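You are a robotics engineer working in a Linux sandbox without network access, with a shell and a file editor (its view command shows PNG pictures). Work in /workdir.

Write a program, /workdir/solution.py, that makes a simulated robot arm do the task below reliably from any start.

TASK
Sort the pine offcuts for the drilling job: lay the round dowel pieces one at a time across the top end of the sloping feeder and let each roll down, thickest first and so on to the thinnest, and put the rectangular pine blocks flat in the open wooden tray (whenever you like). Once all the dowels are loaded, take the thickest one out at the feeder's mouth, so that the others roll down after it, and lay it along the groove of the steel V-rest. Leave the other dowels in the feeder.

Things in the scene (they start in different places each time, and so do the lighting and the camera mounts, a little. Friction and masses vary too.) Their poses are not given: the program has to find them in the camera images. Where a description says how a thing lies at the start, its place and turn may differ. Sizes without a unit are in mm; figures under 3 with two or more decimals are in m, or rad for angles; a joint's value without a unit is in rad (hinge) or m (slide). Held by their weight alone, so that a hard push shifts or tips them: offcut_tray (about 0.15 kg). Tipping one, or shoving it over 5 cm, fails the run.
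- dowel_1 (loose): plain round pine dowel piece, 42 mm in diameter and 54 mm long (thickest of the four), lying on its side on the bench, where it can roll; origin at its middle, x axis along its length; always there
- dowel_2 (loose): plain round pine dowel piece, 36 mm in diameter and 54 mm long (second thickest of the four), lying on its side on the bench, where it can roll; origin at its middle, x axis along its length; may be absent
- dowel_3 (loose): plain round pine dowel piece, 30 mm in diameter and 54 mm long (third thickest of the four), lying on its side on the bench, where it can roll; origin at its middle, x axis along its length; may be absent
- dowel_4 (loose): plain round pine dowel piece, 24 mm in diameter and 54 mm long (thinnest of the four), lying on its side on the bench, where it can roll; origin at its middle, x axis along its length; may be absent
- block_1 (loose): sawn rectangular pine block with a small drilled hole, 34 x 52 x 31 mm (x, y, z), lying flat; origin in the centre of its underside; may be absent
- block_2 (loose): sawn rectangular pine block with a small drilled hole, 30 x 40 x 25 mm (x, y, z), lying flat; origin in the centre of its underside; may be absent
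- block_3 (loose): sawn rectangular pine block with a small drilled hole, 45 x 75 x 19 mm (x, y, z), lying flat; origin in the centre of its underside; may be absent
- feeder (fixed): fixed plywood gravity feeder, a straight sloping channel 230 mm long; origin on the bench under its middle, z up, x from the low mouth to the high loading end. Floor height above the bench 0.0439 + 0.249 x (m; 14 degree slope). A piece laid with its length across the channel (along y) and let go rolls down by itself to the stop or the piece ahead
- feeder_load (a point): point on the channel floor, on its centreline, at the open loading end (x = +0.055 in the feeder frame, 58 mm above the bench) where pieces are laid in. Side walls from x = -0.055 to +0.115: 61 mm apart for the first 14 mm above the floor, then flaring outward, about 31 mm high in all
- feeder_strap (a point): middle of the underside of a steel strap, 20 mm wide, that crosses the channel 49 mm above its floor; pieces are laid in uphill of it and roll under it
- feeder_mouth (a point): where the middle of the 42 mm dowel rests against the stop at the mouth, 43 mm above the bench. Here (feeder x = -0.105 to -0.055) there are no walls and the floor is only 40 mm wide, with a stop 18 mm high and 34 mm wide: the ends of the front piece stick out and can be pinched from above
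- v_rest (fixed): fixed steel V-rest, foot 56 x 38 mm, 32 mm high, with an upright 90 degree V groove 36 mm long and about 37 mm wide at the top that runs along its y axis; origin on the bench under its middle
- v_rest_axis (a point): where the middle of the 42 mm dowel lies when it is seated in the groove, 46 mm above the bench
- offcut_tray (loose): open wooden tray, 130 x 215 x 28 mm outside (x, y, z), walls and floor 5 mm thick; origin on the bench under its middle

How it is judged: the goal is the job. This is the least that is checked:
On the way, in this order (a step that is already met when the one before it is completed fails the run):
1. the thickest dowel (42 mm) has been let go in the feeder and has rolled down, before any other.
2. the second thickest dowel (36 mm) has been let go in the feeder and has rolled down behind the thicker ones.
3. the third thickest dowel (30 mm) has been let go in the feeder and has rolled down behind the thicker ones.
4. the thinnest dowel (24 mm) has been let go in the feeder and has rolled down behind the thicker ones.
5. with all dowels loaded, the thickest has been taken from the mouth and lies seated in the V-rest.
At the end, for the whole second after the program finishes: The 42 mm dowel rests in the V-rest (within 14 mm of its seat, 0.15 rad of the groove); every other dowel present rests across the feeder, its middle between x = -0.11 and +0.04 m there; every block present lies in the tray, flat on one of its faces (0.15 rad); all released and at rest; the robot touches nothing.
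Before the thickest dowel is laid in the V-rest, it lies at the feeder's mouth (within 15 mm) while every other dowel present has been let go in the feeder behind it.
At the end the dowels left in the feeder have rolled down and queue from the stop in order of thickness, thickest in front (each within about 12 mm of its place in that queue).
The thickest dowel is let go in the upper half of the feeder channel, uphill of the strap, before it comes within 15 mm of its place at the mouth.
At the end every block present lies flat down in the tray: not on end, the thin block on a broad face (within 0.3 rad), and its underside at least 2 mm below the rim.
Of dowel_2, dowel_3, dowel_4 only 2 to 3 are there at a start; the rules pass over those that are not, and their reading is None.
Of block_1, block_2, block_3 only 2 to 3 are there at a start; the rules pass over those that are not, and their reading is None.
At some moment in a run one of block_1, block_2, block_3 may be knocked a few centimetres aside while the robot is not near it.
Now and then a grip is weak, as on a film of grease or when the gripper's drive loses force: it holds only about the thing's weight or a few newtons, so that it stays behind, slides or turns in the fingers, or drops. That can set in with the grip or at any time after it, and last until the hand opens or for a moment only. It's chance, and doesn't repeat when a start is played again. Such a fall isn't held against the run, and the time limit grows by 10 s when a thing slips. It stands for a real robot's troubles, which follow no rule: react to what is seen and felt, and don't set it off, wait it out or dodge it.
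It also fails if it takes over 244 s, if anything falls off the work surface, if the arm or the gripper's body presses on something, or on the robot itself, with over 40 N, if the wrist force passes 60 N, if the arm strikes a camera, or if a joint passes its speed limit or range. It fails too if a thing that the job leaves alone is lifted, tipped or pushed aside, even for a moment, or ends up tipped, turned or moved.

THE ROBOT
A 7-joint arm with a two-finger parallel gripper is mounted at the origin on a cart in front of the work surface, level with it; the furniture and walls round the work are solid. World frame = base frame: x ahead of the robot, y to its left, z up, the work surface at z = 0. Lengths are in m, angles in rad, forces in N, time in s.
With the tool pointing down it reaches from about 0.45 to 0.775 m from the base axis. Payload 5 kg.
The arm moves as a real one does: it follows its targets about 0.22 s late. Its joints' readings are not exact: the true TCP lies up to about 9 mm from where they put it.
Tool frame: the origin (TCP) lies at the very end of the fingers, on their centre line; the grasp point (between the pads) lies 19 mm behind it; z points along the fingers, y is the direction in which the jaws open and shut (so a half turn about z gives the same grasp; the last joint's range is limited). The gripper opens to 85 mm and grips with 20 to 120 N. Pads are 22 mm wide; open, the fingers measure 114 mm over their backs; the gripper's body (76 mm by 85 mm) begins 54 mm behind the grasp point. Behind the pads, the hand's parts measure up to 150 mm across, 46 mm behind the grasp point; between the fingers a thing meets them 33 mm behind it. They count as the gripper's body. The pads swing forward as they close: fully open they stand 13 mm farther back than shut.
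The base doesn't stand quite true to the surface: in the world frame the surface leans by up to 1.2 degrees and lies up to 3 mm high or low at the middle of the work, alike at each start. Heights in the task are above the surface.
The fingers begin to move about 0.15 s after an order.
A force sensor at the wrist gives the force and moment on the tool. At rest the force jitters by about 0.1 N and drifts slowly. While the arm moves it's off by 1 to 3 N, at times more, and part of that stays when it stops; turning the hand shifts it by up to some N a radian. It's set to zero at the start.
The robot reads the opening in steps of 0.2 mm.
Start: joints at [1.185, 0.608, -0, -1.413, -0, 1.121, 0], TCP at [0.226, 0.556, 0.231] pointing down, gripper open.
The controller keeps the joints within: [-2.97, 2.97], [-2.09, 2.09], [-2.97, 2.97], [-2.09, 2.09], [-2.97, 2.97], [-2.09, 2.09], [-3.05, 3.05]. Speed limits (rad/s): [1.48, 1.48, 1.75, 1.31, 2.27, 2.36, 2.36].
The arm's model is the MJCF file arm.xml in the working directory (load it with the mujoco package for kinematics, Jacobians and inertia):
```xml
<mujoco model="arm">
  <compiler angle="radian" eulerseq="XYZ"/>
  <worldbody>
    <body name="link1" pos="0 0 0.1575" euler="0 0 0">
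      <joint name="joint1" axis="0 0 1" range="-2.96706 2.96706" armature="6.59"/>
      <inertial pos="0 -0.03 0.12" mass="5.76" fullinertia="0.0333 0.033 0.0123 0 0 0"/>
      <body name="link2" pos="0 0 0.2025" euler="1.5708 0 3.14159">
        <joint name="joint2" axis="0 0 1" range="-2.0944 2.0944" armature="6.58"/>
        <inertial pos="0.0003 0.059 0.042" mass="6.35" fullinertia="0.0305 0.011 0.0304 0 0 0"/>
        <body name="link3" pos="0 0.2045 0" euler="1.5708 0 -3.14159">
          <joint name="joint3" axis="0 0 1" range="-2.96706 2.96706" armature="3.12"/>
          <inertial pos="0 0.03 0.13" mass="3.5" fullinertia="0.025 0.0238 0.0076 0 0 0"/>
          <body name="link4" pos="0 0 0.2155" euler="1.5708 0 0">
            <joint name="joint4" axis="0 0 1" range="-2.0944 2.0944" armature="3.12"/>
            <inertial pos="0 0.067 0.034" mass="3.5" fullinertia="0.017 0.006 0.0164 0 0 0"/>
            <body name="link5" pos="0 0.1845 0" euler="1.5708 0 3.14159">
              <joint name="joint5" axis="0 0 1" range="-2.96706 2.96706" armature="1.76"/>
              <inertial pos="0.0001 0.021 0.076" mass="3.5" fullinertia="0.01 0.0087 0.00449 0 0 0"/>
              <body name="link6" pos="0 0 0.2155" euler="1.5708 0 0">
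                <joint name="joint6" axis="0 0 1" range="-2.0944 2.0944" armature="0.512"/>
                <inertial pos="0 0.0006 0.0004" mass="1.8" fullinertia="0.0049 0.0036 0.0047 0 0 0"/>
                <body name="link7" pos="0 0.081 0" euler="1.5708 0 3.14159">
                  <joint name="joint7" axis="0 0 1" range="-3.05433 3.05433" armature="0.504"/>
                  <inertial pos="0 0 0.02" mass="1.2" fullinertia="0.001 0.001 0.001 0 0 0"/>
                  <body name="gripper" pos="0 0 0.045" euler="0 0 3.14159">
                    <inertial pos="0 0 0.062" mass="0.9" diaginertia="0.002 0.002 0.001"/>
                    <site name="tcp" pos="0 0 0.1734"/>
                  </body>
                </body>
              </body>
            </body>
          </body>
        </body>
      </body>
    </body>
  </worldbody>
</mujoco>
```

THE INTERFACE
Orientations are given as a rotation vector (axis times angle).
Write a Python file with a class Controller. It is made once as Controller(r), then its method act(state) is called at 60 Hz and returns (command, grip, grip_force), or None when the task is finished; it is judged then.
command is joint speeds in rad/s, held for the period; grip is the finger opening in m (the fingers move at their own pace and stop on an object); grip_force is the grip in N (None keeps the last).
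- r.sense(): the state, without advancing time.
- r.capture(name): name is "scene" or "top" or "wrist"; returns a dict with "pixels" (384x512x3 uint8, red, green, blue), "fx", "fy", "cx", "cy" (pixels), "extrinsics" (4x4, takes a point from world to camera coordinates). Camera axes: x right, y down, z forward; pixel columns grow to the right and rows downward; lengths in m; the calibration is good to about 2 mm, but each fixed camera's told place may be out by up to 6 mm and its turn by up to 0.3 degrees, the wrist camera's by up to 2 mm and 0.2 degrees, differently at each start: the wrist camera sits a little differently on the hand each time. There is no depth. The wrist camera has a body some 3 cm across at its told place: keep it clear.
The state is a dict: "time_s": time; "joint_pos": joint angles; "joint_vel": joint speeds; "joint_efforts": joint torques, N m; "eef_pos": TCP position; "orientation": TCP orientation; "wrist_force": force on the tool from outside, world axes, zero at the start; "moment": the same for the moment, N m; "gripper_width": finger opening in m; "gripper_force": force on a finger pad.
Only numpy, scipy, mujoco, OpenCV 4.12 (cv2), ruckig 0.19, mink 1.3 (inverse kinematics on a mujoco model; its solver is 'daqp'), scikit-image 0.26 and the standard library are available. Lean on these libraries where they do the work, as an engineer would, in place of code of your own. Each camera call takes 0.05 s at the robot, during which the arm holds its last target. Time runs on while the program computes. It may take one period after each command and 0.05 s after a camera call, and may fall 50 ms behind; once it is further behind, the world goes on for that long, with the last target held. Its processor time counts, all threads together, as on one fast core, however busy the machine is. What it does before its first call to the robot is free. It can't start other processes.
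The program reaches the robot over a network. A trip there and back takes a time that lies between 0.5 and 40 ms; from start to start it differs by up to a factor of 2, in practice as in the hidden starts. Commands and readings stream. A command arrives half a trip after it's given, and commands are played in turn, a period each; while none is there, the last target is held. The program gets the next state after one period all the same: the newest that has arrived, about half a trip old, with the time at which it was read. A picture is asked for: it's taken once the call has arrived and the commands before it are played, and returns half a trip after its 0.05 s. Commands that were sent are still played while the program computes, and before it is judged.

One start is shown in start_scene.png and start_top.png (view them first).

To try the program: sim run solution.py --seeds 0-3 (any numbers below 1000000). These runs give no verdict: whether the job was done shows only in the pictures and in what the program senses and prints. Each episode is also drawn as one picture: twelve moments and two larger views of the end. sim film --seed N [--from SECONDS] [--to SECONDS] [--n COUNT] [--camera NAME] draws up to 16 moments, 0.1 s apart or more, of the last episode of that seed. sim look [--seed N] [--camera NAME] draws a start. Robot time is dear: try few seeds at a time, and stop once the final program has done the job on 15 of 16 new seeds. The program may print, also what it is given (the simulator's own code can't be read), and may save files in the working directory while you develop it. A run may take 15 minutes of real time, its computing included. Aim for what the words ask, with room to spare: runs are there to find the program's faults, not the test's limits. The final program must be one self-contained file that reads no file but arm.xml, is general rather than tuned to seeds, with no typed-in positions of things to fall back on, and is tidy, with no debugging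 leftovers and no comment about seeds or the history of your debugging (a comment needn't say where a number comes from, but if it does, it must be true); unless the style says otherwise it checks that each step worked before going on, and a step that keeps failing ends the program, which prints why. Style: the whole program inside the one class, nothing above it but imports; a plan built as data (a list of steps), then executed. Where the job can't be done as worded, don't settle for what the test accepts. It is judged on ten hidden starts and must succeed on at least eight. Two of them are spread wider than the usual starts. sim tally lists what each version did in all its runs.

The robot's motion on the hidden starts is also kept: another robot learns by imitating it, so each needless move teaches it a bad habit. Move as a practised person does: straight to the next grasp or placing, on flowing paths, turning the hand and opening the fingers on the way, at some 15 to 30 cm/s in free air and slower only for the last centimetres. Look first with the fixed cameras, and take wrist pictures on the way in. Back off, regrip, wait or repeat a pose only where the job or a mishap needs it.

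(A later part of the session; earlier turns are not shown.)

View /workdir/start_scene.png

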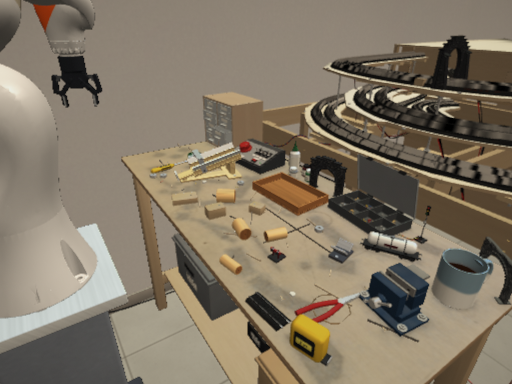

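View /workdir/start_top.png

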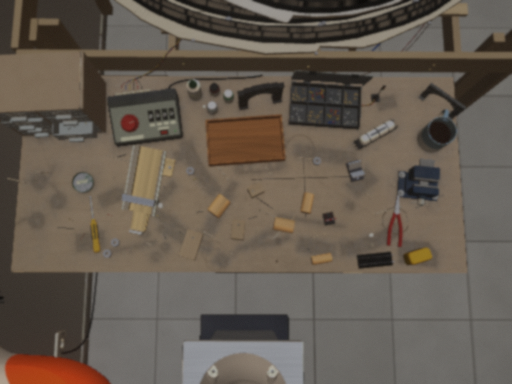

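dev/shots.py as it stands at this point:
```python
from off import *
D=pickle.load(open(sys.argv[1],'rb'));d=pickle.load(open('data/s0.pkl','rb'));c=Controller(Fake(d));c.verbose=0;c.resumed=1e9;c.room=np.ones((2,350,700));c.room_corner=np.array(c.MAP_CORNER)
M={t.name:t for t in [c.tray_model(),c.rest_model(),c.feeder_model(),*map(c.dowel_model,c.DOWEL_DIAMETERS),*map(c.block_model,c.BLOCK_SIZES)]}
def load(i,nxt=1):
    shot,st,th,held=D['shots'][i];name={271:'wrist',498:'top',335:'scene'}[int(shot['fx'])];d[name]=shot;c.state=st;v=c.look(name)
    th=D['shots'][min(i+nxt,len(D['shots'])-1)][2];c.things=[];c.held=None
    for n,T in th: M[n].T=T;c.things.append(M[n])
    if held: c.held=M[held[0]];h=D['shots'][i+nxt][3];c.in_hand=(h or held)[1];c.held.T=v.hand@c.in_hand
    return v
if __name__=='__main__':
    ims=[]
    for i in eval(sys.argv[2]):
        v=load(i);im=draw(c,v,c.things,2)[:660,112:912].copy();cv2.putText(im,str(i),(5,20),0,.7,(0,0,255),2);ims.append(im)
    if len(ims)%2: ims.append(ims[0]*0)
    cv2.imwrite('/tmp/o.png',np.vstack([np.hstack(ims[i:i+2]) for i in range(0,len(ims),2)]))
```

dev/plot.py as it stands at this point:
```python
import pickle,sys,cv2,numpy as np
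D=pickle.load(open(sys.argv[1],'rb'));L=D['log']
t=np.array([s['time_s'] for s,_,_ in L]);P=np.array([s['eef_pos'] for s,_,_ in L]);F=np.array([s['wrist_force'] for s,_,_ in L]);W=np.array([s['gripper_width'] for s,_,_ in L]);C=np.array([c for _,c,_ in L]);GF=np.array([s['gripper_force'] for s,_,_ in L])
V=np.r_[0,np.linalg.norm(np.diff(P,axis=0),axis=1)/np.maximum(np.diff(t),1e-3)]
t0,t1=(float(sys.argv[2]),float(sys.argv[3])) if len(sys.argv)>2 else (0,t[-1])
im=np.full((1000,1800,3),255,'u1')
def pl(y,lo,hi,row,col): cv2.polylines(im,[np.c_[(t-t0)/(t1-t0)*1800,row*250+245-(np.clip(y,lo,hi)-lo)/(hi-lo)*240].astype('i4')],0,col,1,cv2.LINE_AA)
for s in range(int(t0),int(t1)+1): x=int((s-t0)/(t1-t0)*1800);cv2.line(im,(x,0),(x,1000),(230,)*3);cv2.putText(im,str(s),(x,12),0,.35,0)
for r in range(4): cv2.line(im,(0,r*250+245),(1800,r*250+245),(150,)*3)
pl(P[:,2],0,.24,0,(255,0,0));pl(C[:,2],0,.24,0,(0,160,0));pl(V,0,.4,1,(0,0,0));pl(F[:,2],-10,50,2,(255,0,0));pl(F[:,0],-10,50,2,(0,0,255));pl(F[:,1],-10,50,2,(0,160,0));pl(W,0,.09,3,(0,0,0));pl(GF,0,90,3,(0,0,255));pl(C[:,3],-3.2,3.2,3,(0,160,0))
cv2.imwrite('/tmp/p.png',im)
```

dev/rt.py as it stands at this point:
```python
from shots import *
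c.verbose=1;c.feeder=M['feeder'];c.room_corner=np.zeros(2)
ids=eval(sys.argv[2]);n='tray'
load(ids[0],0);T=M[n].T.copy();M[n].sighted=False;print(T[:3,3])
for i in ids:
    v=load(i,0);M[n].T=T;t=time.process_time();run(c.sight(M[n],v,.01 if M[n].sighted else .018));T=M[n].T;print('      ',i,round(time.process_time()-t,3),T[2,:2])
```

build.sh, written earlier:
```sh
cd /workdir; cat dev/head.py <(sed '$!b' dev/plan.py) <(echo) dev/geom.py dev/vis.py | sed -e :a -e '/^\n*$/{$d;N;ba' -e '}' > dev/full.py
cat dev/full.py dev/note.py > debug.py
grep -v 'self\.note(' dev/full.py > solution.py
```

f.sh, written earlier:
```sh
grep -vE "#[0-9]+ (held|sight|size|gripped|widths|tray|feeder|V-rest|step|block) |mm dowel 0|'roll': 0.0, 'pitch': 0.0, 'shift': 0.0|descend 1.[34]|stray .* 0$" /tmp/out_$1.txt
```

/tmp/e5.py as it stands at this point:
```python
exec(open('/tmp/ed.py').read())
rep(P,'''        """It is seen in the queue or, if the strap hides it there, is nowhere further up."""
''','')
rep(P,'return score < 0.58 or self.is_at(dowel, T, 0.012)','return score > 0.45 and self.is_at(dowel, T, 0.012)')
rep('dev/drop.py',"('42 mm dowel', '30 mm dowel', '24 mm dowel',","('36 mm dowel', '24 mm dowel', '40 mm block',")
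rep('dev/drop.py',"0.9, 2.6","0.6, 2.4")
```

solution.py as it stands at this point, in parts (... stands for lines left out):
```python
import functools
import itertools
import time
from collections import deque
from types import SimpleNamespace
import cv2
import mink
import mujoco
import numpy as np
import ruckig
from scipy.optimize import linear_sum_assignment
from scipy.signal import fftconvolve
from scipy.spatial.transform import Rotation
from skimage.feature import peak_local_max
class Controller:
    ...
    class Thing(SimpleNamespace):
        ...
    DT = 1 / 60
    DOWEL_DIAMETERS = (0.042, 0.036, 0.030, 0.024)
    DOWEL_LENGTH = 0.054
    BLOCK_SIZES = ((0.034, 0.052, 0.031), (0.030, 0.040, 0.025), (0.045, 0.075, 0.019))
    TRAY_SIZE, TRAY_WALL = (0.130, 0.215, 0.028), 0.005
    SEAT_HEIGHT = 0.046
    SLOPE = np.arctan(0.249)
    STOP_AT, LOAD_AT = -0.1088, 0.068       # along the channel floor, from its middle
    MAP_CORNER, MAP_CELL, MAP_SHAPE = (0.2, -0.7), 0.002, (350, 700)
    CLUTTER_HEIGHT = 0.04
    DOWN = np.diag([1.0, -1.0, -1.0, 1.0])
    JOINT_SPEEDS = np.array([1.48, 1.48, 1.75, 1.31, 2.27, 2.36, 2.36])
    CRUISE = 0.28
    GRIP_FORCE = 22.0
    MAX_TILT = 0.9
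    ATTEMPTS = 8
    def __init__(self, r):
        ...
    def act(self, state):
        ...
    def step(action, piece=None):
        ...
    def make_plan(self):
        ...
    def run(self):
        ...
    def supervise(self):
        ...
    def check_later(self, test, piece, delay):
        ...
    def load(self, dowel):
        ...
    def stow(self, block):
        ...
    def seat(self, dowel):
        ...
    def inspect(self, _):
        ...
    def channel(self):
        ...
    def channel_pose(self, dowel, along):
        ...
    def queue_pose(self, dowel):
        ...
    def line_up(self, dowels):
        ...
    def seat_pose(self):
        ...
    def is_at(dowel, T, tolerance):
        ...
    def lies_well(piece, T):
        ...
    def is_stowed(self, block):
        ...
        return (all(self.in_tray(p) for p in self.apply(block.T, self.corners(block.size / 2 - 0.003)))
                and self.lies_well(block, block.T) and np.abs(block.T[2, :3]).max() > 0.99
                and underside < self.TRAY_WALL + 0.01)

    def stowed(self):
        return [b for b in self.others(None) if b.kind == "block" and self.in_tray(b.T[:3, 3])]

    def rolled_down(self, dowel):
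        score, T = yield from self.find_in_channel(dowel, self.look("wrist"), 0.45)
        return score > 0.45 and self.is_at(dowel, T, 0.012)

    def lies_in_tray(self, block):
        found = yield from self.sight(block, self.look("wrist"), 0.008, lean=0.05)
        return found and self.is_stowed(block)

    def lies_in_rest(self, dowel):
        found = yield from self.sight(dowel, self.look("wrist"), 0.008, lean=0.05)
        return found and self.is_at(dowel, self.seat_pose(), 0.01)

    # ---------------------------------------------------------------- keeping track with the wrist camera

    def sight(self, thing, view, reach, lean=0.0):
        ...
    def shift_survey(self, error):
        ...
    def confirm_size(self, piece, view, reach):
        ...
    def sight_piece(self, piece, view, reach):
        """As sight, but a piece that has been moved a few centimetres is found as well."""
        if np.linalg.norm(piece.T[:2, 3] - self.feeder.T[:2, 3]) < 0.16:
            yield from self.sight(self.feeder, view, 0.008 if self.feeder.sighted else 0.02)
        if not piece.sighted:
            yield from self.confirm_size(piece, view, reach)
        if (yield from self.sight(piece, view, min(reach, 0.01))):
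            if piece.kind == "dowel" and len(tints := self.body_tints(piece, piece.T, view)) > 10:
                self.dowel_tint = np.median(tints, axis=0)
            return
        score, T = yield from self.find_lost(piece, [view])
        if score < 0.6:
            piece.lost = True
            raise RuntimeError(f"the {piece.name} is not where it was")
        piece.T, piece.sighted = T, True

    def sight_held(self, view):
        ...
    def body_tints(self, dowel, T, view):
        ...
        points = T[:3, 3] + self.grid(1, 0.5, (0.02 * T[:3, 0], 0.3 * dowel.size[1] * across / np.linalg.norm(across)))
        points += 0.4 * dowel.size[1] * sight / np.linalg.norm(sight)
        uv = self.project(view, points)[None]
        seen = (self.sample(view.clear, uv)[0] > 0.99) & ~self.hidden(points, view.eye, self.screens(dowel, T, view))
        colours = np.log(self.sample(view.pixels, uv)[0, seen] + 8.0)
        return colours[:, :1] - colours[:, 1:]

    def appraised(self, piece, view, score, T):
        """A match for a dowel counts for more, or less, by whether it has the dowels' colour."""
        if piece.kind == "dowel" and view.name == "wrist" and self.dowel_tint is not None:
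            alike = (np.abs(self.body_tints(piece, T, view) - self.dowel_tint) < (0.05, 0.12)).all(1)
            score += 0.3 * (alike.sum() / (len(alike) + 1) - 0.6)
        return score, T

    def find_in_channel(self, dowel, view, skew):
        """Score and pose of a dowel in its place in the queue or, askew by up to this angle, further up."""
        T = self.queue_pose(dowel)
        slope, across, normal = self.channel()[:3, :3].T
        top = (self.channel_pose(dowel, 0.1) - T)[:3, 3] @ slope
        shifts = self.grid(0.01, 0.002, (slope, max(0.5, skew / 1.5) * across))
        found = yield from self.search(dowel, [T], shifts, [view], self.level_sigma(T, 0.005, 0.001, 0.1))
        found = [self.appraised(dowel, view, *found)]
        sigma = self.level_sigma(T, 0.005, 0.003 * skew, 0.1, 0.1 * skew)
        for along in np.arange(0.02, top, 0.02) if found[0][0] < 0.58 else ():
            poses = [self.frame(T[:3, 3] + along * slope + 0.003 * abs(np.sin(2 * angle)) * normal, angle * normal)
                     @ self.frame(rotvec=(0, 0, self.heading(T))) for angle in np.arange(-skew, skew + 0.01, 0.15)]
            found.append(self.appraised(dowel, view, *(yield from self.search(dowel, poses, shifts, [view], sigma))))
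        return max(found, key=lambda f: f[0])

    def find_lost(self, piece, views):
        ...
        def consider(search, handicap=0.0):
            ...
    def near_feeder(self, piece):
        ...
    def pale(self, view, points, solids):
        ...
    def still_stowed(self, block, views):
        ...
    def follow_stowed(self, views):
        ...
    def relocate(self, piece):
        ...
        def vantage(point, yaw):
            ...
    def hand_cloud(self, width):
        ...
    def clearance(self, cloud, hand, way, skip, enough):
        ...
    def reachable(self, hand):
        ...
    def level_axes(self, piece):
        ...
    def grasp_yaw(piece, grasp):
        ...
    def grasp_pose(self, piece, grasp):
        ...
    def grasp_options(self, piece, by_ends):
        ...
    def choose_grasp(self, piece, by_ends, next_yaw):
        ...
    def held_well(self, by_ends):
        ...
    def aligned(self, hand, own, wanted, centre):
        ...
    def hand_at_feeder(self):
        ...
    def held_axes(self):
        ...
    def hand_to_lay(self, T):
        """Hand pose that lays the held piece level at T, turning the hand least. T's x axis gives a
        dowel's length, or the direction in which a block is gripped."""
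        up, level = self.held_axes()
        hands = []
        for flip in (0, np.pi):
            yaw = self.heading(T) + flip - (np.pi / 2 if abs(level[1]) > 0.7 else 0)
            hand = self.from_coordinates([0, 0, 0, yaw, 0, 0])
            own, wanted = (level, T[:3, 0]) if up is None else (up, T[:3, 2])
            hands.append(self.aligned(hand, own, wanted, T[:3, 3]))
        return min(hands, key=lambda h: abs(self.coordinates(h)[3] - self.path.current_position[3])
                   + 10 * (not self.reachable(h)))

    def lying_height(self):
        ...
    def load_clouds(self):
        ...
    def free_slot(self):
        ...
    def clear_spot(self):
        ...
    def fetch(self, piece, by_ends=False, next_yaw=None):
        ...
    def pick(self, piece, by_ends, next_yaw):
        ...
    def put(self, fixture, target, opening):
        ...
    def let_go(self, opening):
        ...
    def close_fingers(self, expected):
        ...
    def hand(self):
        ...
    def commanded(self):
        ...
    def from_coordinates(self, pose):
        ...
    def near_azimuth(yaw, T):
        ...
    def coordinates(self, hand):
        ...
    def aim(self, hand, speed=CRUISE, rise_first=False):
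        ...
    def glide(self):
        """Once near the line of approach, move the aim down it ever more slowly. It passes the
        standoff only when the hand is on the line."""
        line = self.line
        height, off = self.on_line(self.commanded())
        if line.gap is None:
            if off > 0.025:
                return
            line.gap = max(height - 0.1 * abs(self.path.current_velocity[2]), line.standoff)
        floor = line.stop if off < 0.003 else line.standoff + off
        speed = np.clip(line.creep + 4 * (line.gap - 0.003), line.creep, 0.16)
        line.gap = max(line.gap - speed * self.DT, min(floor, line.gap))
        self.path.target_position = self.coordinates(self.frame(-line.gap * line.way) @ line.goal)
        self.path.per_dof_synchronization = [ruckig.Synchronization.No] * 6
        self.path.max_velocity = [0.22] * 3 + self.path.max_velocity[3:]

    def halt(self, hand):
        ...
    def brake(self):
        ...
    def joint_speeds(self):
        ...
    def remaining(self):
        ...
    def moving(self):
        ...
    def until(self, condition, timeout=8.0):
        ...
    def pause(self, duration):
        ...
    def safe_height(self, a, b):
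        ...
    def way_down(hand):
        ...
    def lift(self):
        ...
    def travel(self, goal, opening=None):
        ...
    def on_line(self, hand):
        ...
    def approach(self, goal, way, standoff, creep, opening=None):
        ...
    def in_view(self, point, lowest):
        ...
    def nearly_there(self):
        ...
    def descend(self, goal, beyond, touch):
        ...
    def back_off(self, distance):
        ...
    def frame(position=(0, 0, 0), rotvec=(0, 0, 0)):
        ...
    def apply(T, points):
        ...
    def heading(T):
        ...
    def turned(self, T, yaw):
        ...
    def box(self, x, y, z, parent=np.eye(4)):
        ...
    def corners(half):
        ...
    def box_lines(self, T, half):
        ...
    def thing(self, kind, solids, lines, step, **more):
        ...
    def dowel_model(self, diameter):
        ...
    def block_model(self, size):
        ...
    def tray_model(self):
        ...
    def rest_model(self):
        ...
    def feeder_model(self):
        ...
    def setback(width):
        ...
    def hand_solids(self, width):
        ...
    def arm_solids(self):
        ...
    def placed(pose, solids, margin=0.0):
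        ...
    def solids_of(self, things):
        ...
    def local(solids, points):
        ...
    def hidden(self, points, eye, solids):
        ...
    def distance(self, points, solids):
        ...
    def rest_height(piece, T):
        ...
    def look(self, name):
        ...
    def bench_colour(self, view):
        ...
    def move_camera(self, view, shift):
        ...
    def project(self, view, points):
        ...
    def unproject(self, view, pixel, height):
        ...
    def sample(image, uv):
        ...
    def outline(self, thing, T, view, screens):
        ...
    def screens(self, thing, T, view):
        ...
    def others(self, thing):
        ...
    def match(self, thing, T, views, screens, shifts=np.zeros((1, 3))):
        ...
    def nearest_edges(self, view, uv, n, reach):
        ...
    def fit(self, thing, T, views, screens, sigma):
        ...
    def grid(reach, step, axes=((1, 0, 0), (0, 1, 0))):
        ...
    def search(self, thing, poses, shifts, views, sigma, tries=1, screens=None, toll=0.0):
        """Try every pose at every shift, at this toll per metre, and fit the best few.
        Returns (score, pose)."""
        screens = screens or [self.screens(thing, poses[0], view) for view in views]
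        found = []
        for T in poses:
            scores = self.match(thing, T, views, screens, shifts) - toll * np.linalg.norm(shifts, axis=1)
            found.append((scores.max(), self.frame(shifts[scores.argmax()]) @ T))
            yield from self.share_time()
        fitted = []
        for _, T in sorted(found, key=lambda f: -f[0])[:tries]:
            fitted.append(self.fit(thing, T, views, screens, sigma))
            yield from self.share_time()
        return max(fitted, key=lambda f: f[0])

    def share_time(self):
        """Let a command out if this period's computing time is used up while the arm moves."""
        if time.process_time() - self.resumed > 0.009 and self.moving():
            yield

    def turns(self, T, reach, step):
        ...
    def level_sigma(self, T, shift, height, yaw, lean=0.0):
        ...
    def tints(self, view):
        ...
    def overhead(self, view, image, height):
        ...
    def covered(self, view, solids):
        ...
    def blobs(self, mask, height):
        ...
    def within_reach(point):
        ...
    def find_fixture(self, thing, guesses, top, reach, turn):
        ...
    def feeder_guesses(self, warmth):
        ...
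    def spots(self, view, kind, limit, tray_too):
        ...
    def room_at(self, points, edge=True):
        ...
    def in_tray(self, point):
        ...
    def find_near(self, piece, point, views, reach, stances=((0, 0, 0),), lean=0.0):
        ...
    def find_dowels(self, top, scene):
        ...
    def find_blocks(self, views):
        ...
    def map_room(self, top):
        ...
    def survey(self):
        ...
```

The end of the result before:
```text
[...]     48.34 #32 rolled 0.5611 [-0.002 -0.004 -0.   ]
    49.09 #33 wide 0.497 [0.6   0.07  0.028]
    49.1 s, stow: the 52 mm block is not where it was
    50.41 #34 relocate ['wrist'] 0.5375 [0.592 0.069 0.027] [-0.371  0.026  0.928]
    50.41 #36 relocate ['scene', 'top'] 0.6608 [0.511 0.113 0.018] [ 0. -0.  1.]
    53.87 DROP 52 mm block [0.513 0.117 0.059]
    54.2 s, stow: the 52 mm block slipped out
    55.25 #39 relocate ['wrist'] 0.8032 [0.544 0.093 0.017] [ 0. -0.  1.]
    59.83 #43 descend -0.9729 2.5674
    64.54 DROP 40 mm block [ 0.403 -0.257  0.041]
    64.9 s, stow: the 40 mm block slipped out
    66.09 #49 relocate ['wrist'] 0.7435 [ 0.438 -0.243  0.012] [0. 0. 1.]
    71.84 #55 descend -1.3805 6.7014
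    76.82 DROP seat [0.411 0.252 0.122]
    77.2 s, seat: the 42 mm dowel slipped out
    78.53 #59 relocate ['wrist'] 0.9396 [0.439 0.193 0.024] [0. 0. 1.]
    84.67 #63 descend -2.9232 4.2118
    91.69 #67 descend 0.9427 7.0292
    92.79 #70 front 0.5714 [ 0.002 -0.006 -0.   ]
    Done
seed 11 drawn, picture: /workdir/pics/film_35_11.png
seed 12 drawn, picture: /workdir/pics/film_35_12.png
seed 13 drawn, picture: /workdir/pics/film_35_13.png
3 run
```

```bash
cd /workdir && export OMP_NUM_THREADS=1; python dev/shots.py data/r11.pkl 5,6 ; cp /tmp/o.png /tmp/a.png;  python dev/shots.py data/r13.pkl 5,6; cp /tmp/o.png /tmp/b.png; python dev/shots.py data/r12.pkl 33,34,35,36; python -c "
import cv2,numpy as np
cv2.imwrite('/tmp/o.png',cv2.resize(np.vstack([cv2.imread(f'/tmp/{x}.png') for x in 'abo']),None,fx=.75,fy=.75,interpolation=cv2.INTER_AREA))"; python dev/plot.py data/r12.pkl 47 50.8; grep -A300 "^seed 12" /tmp/out_11-13.txt | grep -E "^    (4[5-9]|50)\." | head -16; for s in 11 13; do grep -A40 "^seed $s:" /tmp/out_11-13.txt | grep -E "#[3-7] "; done
```

View /tmp/o.png

View /tmp/p.png

```text
    45.10 #30 relocate ['wrist'] 0.6154 [0.566 0.029 0.023] [0.005 0.333 0.943]
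    45.10 #32 relocate ['scene', 'top'] 0.6293 [0.566 0.033 0.018] [0.011 0.34  0.94 ]
    45.10 #32 grasp {'axis': 0.0, 'turn': 1.571, 'roll': 0.0, 'pitch': 0.0, 'shift': 0.0, 'width': 0.045, 'opening': 0.067} 0.0219
    46.83 #33 sight 75 mm block 0.488 [-1.255 -3.762  4.675] [0.565 0.029 0.023] -1.5625
    46.83 #33 grasp {'axis': 0.0, 'turn': 1.571, 'roll': 0.0, 'pitch': 0.0, 'shift': 0.0, 'width': 0.045, 'opening': 0.067} 0.0245
    47.14 #34 sight 75 mm block 0.6557 [ 1.973 -0.031  3.019] [0.567 0.029 0.026] -1.5668
    47.98 #34 descend 1.4366 0.1006
    48.36 #34 gripped 0.0447 27.6393 [-0.977  0.452  3.532]
    48.76 #35 sight tray 0.8589 [-2.388  2.492 -5.392] [ 0.664 -0.019 -0.007] -3.1368
    48.77 #35 held 0.6134 0.6134 [-2.925  0.     2.314] [0.044 0.    0.001]
    49.94 #36 sight tray 0.5691 [ 0.552 -0.29  -0.065] [ 0.664 -0.019 -0.008] -3.1402
    50.01 #36 held 0.5565 0.7046 [-1.369 -0.056 -0.959] [-0.044 -0.001 -0.001]
    50.66 #36 descend 19.117 10.1702
    45.31 #30 sight feeder 0.8724 [ 0.741  0.094 -0.246] [0.507 0.269 0.003] -0.0942
    45.31 #30 held 0.8329 0.8329 [ 0.565 -0.     0.329] [-0.    -0.027  0.001]
    45.76 #31 sight feeder 0.8611 [-0.629  0.033  0.366] [0.506 0.269 0.004] -0.0976
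    4.33 #3 sight 42 mm dowel 0.7512 [0.014 1.326 0.41 ] [ 0.438 -0.089  0.019] 1.4723
    5.18 #3 descend 1.3548 0.3621
    5.57 #3 gripped 0.0412 22.3546 [-1.226  0.236  6.974]
    7.27 #4 sight feeder 0.6293 [ 2.337 10.223  3.661] [0.483 0.238 0.002] -0.1854
    7.27 #4 held 0.7416 0.7416 [ 1.338 -0.    -0.598] [-0.     0.037  0.004]
    7.78 #5 sight feeder 0.778 [-0.852 -1.165 -0.729] [0.482 0.237 0.001] -0.1912
    7.78 #5 held 0.7134 0.7134 [-0.002  0.     0.077] [ 0.    -0.001  0.001]
    8.91 #5 descend 1.2607 2.6662
    9.38 #5 step load 36 mm dowel
    9.38 #5 grasp {'axis': 1.0, 'turn': -1.571, 'roll': 0.0, 'pitch': 0.0, 'shift': 0.0, 'width': 0.036, 'opening': 0.058} 0.029
    10.43 #6 rolled 0.5749 [ 0.176 -0.04   0.047]
    10.43 #6 step load 42 mm dowel
    12.03 #7 relocate ['wrist'] 0.9168 [0.389 0.257 0.042] [-0.  0.  1.]
    12.03 #7 step load 36 mm dowel
    12.03 #7 grasp {'axis': 1.0, 'turn': -1.571, 'roll': 0.0, 'pitch': 0.0, 'shift': 0.0, 'width': 0.036, 'opening': 0.058} 0.029
    4.76 #3 sight 42 mm dowel 0.7967 [0.044 0.17  0.214] [ 0.53  -0.22   0.023] 1.589
    5.61 #3 descend 1.3098 0.4039
    5.99 #3 gripped 0.0412 22.3457 [-0.791  0.48   4.687]
    8.24 #4 sight feeder 0.8499 [2.223 3.928 2.325] [0.507 0.268 0.004] -0.0933
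    8.24 #4 held 0.8069 0.8069 [0.244 0.    0.065] [-0.     0.014 -0.002]
    8.67 #5 sight feeder 0.8629 [-0.599  0.699  0.113] [0.506 0.269 0.004] -0.0981
    8.67 #5 held 0.7928 0.7928 [-0.057 -0.     0.049] [0.    0.002 0.   ]
    9.87 #5 descend -0.3845 6.4816
    10.33 #5 step load 36 mm dowel
    10.33 #5 grasp {'axis': 1.0, 'turn': -1.571, 'roll': 0.0, 'pitch': 0.0, 'shift': 0.0, 'width': 0.036, 'opening': 0.058} 0.0431
    11.33 #6 rolled 0.4099 [-0.002 -0.006 -0.001]
    11.33 #6 step load 42 mm dowel
    12.42 #7 relocate ['wrist'] 0.8953 [0.414 0.271 0.045] [-0.  0.  1.]
    12.42 #7 step load 36 mm dowel
    12.42 #7 grasp {'axis': 1.0, 'turn': -1.571, 'roll': 0.0, 'pitch': 0.0, 'shift': 0.0, 'width': 0.036, 'opening': 0.058} 0.0431
Traceback (most recent call last):
  File "/workdir/dev/shots.py", line 13, in <module>
    v=load(i);im=draw(c,v,c.things,2)[:660,112:912].copy();cv2.putText(im,str(i),(5,20),0,.7,(0,0,255),2);ims.append(im)
  File "/workdir/dev/shots.py", line 8, in load
    if held: c.held=M[held[0]];h=D['shots'][i+nxt][3];c.in_hand=(h or held)[1];c.held.T=v.hand@c.in_hand
                                 ~~~~~~~~~~^^^^^^^
IndexError: list index out of range
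```

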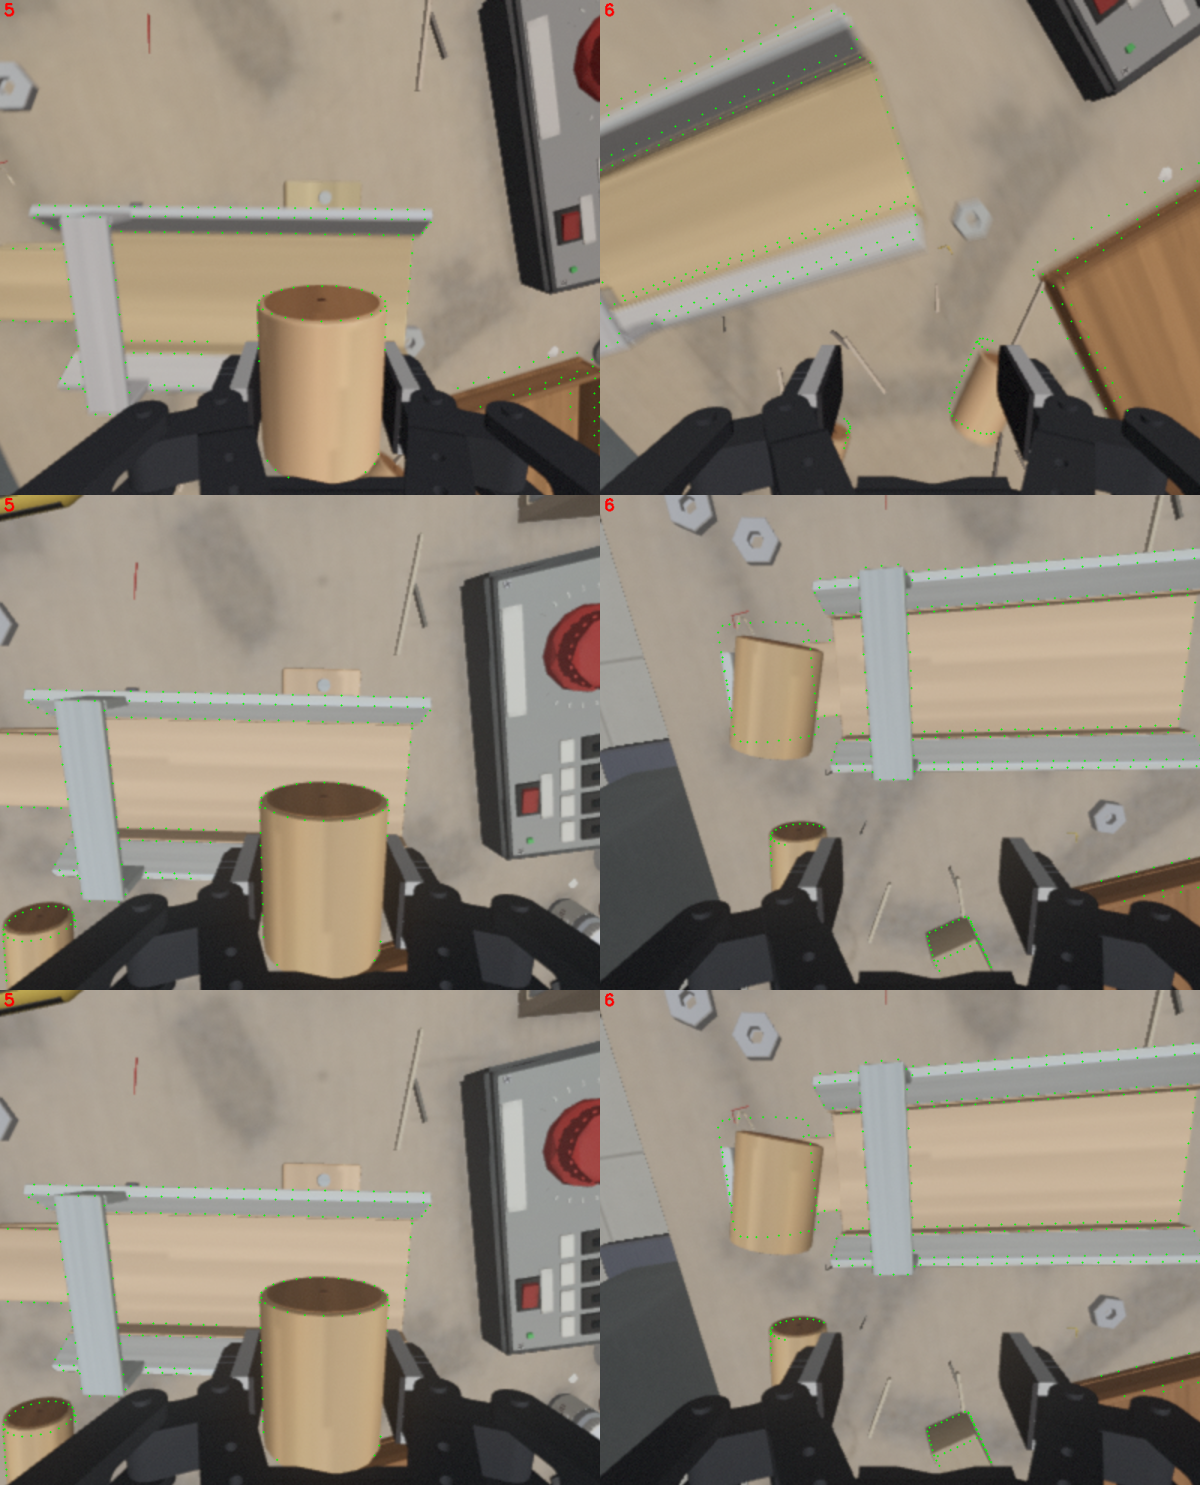

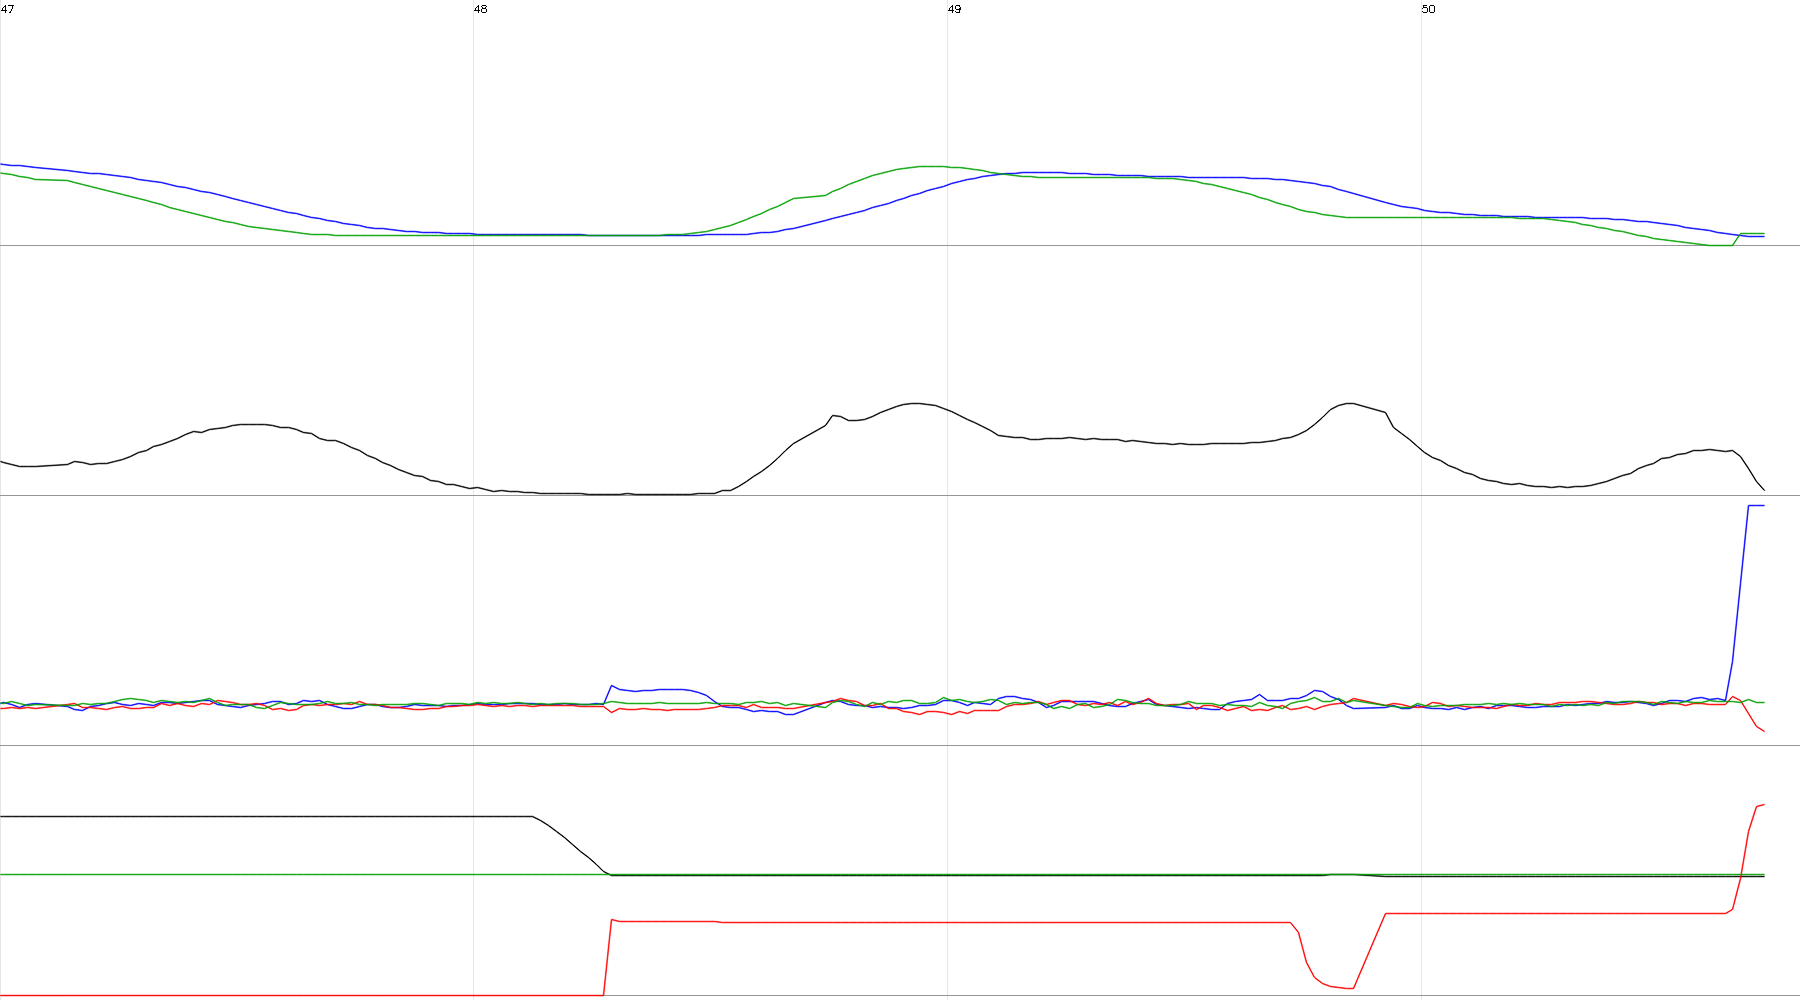

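```bash
cd /workdir && export OMP_NUM_THREADS=1; sed -i "s/h=D\['shots'\]\[i+nxt\]\[3\]/h=D['shots'][min(i+nxt,len(D['shots'])-1)][3]/" dev/shots.py; python dev/shots.py data/r12.pkl 33,34,35,36; sim film --seed 12 --from 49.6 --to 50.7 --n 6 --camera scene; python - <<'E'
import pickle,numpy as np
D=pickle.load(open('data/r12.pkl','rb'))
np.set_printoptions(precision=4,suppress=True)
for i in (35,36): print(D['shots'][i][3][1], D['shots'][i][1]['eef_pos'],D['shots'][i][1]['orientation'])
print([ (n,T[:3,3]) for n,T in D['shots'][28][2] if n=='tray'],[ (n,T[:3,3],T[2,:2]) for n,T in D['shots'][36][2] if n=='tray'])
print(D['log'][-3][0]['eef_pos'],D['log'][-3][1])
E
```

View /tmp/o.png

```text
picture: /workdir/pics/part_2_12.png
[[-0.      0.9403 -0.3403 -0.    ]
 [ 1.      0.0003  0.0006  0.0009]
 [ 0.0007 -0.3403 -0.9403 -0.0162]
 [ 0.      0.      0.      1.    ]] [0.5668 0.0303 0.0166] [ 3.1416  0.0063 -0.0009]
[[ 0.0009  0.9244 -0.3813 -0.0029]
 [ 1.     -0.0006  0.001   0.0008]
 [ 0.0007 -0.3813 -0.9244 -0.0138]
 [ 0.      0.      0.      1.    ]] [0.6415 0.0205 0.0512] [ 3.0929  0.0083 -0.5496]
[('tray', array([ 0.6648, -0.0219,  0.0016]))] [('tray', array([ 0.6637, -0.0188, -0.0075]), array([-0.0095, -0.0019]))]
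[0.6498 0.0194 0.0086] [0.6497709575336817, 0.019381673310359174, 0.011519425514915676, 0.0022637692544407173, 0.0029609324757566835, 0.32673130366157366]
```

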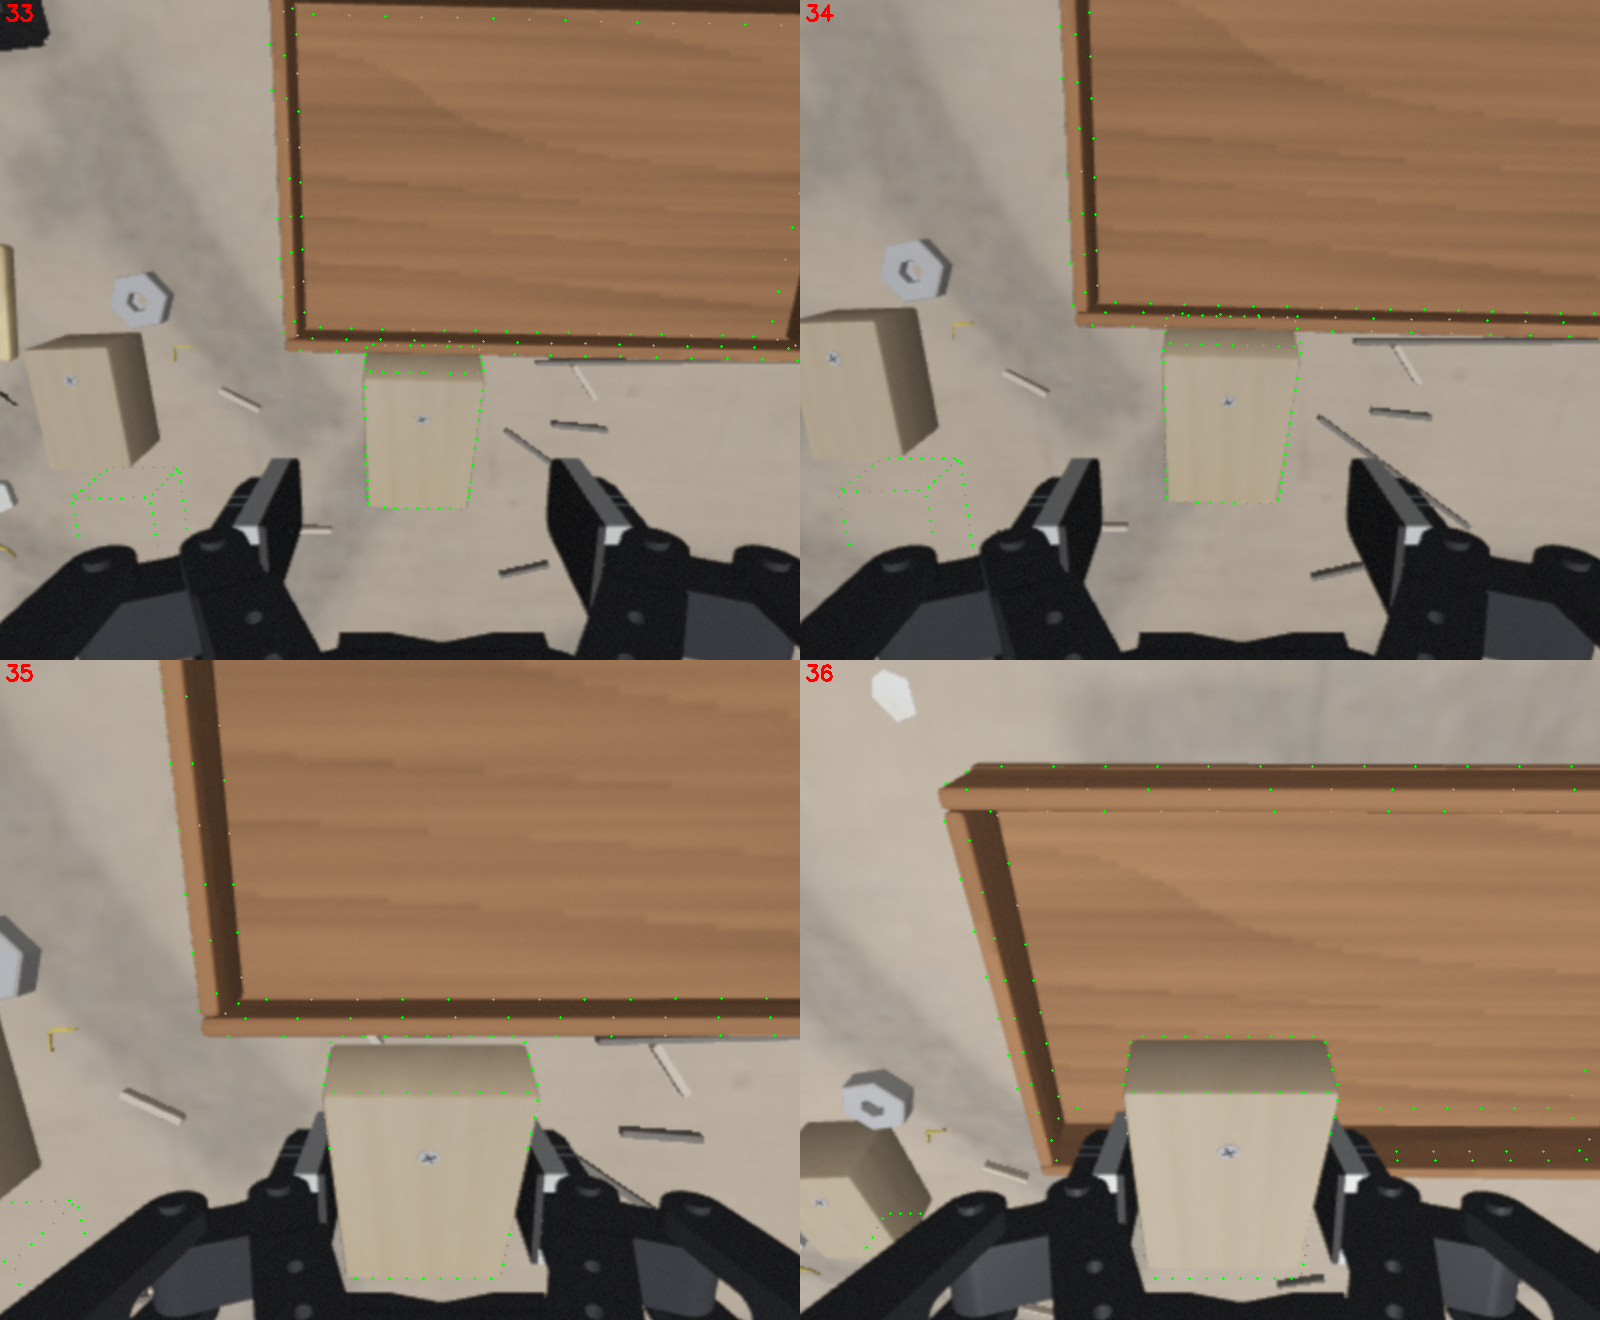

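```bash
cd /workdir && cat > /tmp/e6.py <<'E'
exec(open('/tmp/ed.py').read())
cut(V,'        """Try every pose at every shift, at this','    def share_time','''        """Try every pose at every shift and fit the best few. A toll per metre of departure from the
        first pose settles what the pictures leave open. Returns (score, pose)."""
        def dues(places):
            return toll * np.linalg.norm((places - poses[0][:3, 3]) * (1, 1, 2), axis=-1)

        screens = screens or [self.screens(thing, poses[0], view) for view in views]
        found = []
        for T in poses:
            scores = self.match(thing, T, views, screens, shifts) - dues(T[:3, 3] + shifts)
            found.append((scores.max(), self.frame(shifts[scores.argmax()]) @ T))
            yield from self.share_time()
        fitted = []
        for _, T in sorted(found, key=lambda f: -f[0])[:tries]:
            fitted.append(self.fit(thing, T, views, screens, sigma))
            yield from self.share_time()
        return max(fitted, key=lambda f: f[0] - dues(f[1][:3, 3]))

''')
cut(P,'    def rolled_down','    def lies_in_tray','''    def rolled_down(self, dowel):
        """Its place in the queue, if in sight, is filled, and it is not stuck further up."""
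        view = self.look("wrist")
        alike = self.dowel_coloured(dowel, dowel.T, view)
        score, T = yield from self.find_in_channel(dowel, view, 0.45)
        self.note("rolled", score, (T - dowel.T)[:3, 3], len(alike), alike.sum())
        stuck = score > 0.66 and np.linalg.norm((T - dowel.T)[:3, 3]) > 0.02
        return not stuck and (len(alike) < 8 or alike.mean() > 0.25)

''')
cut(P,'    def appraised','    def find_in_channel','''    def dowel_coloured(self, dowel, T, view):
        return (np.abs(self.body_tints(dowel, T, view) - self.dowel_tint) < (0.05, 0.12)).all(1)

    def appraised(self, piece, view, score, T):
        """A match for a dowel counts for more, or less, by whether it has the dowels' colour."""
        if piece.kind == "dowel" and view.name == "wrist" and self.dowel_tint is not None:
            alike = self.dowel_coloured(piece, T, view)
            score += 0.3 * (alike.sum() / (len(alike) + 1) - 0.6)
        return score, T

''')
rep(P,'len(tints := self.body_tints(piece, piece.T, view)) > 10:','len(tints := self.body_tints(piece, piece.T, view)) > 4:')
rep(P,'line.creep + 4 * (line.gap - 0.003)','line.creep + 3.2 * (line.gap - 0.003)')
rep(P,'''            hands.append(self.aligned(hand, own, wanted, T[:3, 3]))
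''','''            hand = self.aligned(hand, own, wanted, T[:3, 3])
            tips = self.apply(hand, self.hand_cloud(round(self.held_width, 3) + 0.008))[:, 2].min()
            hands.append(self.frame((0, 0, max(T[2, 3] - self.lying_height() - tips, 0))) @ hand)
''')
E
python /tmp/e6.py; bash dev/build.sh; export OMP_NUM_THREADS=1 OPENBLAS_NUM_THREADS=1;grep -A300 "^seed 12" /tmp/out_11-13.txt | grep "sight tray" | head -5;  for a in "12 28,29,35,36" "4 19,20,26,27" "5 19,20,26,27" "6 24,25,31,32" "7 19,20,26,27"; do set -- $a; python dev/rt.py data/r$1.pkl $2 | grep -v "^     "; done; grep -E "^seed|sight tray|stow|descend" /tmp/out_11-13.txt | grep -v "descend 1.[345]" | grep -A1 "sight tray"
```

```text
    43.83 #29 sight tray 0.7066 [ 1.241  0.654 -3.639] [ 0.666 -0.021 -0.002] -3.1357
    48.76 #35 sight tray 0.8589 [-2.388  2.492 -5.392] [ 0.664 -0.019 -0.007] -3.1368
    49.94 #36 sight tray 0.5691 [ 0.552 -0.29  -0.065] [ 0.664 -0.019 -0.008] -3.1402
    58.32 #42 sight tray 0.6828 [2.132 3.229 0.54 ] [ 0.652 -0.01   0.003] -3.0862
    58.42 #43 sight tray 0.6918 [ 0.067 -0.096  0.298] [ 0.652 -0.01   0.004] -3.0864
[ 0.665 -0.022  0.002]
41.45 #1 sight tray 0.0 [0. 0. 0.] [ 0.665 -0.022  0.002] -3.1388
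43.73 #2 sight tray 0.7182 [ 1.462 -1.219  1.861] [ 0.666 -0.023  0.003] -3.136
48.67 #3 sight tray 0.8344 [-1.995  3.418 -8.285] [ 0.664 -0.02  -0.005] -3.1366
49.86 #4 sight tray 0.5965 [ 0.988 -2.214  4.057] [ 0.665 -0.022 -0.001] -3.1405
[ 0.694 -0.022 -0.002]
30.11 #1 sight tray 0.6783 [1.815 4.793 1.772] [ 0.696 -0.017  0.   ] 3.1143
30.52 #2 sight tray 0.7051 [0.105 0.126 0.259] [ 0.696 -0.017  0.   ] 3.1161
36.72 #3 sight tray 0.6811 [ 0.145 -0.14   0.349] [ 0.696 -0.017  0.001] 3.1161
37.12 #4 sight tray 0.6962 [0.011 0.69  0.166] [ 0.696 -0.017  0.001] 3.116
[ 0.665 -0.032 -0.001]
27.22 #1 sight tray 0.6748 [2.368 6.076 3.436] [ 0.668 -0.026  0.002] 3.0828
27.62 #2 sight tray 0.7449 [-0.651  0.448 -0.206] [ 0.667 -0.025  0.002] 3.0817
34.11 #3 sight tray 0.6866 [ 0.544 -0.089 -0.613] [ 0.668 -0.026  0.001] 3.0835
34.19 #4 sight tray 0.7151 [0.102 0.469 0.022] [ 0.668 -0.025  0.001] 3.0841
[0.704 0.008 0.001]
36.00 #1 sight tray 0.7115 [-0.301 -0.369  3.017] [0.703 0.008 0.004] -3.1183
36.12 #2 sight tray 0.6937 [0.047 0.051 0.312] [0.703 0.008 0.004] -3.1194
43.07 #3 sight tray 0.6485 [ 0.453 -2.185 -0.235] [0.704 0.006 0.004] -3.1143
43.48 #4 sight tray 0.7443 [-0.235  2.13   0.115] [0.704 0.008 0.004] -3.1141
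[ 0.688 -0.045 -0.001]
28.51 #1 sight tray 0.7053 [ 2.204 -5.55   3.589] [ 0.69  -0.051  0.003] 3.082
28.59 #2 sight tray 0.7088 [-0.002  0.367  0.105] [ 0.69  -0.05   0.003] 3.0809
34.58 #3 sight tray 0.6551 [-0.54   2.107  0.288] [ 0.689 -0.048  0.003] 3.0856
34.97 #4 sight tray 0.6982 [ 0.021  0.662 -0.381] [ 0.689 -0.048  0.003] 3.0811
    28.57 #20 sight tray 0.5162 [ 0.222 -1.624 -1.052] [ 0.702 -0.02  -0.003] -3.1392
    29.05 #21 sight tray 0.5365 [1.335 0.814 3.239] [ 0.703 -0.02   0.   ] -3.1411
    29.75 #21 descend 7.4827 31.2919
--
    37.09 #31 sight tray 0.5557 [ 0.127  2.55  -0.02 ] [ 0.703 -0.017  0.   ] -3.1303
    37.56 #32 sight tray 0.6029 [-0.877 -2.219 -0.261] [ 0.702 -0.019  0.   ] -3.1406
    37.8 s, stow: the 40 mm block slipped out
--
    43.83 #29 sight tray 0.7066 [ 1.241  0.654 -3.639] [ 0.666 -0.021 -0.002] -3.1357
    44.0 s, stow: the 75 mm block slipped out
--
    48.76 #35 sight tray 0.8589 [-2.388  2.492 -5.392] [ 0.664 -0.019 -0.007] -3.1368
    49.94 #36 sight tray 0.5691 [ 0.552 -0.29  -0.065] [ 0.664 -0.019 -0.008] -3.1402
    50.66 #36 descend 19.117 10.1702
--
    58.32 #42 sight tray 0.6828 [2.132 3.229 0.54 ] [ 0.652 -0.01   0.003] -3.0862
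    58.42 #43 sight tray 0.6918 [ 0.067 -0.096  0.298] [ 0.652 -0.01   0.004] -3.0864
    59.83 #43 descend -0.9729 2.5674
--
    70.08 #54 sight tray 0.7062 [-1.636 -2.538 -1.194] [ 0.65  -0.013  0.002] -3.0825
    70.54 #55 sight tray 0.7398 [-0.594  0.813  0.236] [ 0.65  -0.012  0.003] -3.0838
    71.84 #55 descend -1.3805 6.7014
```

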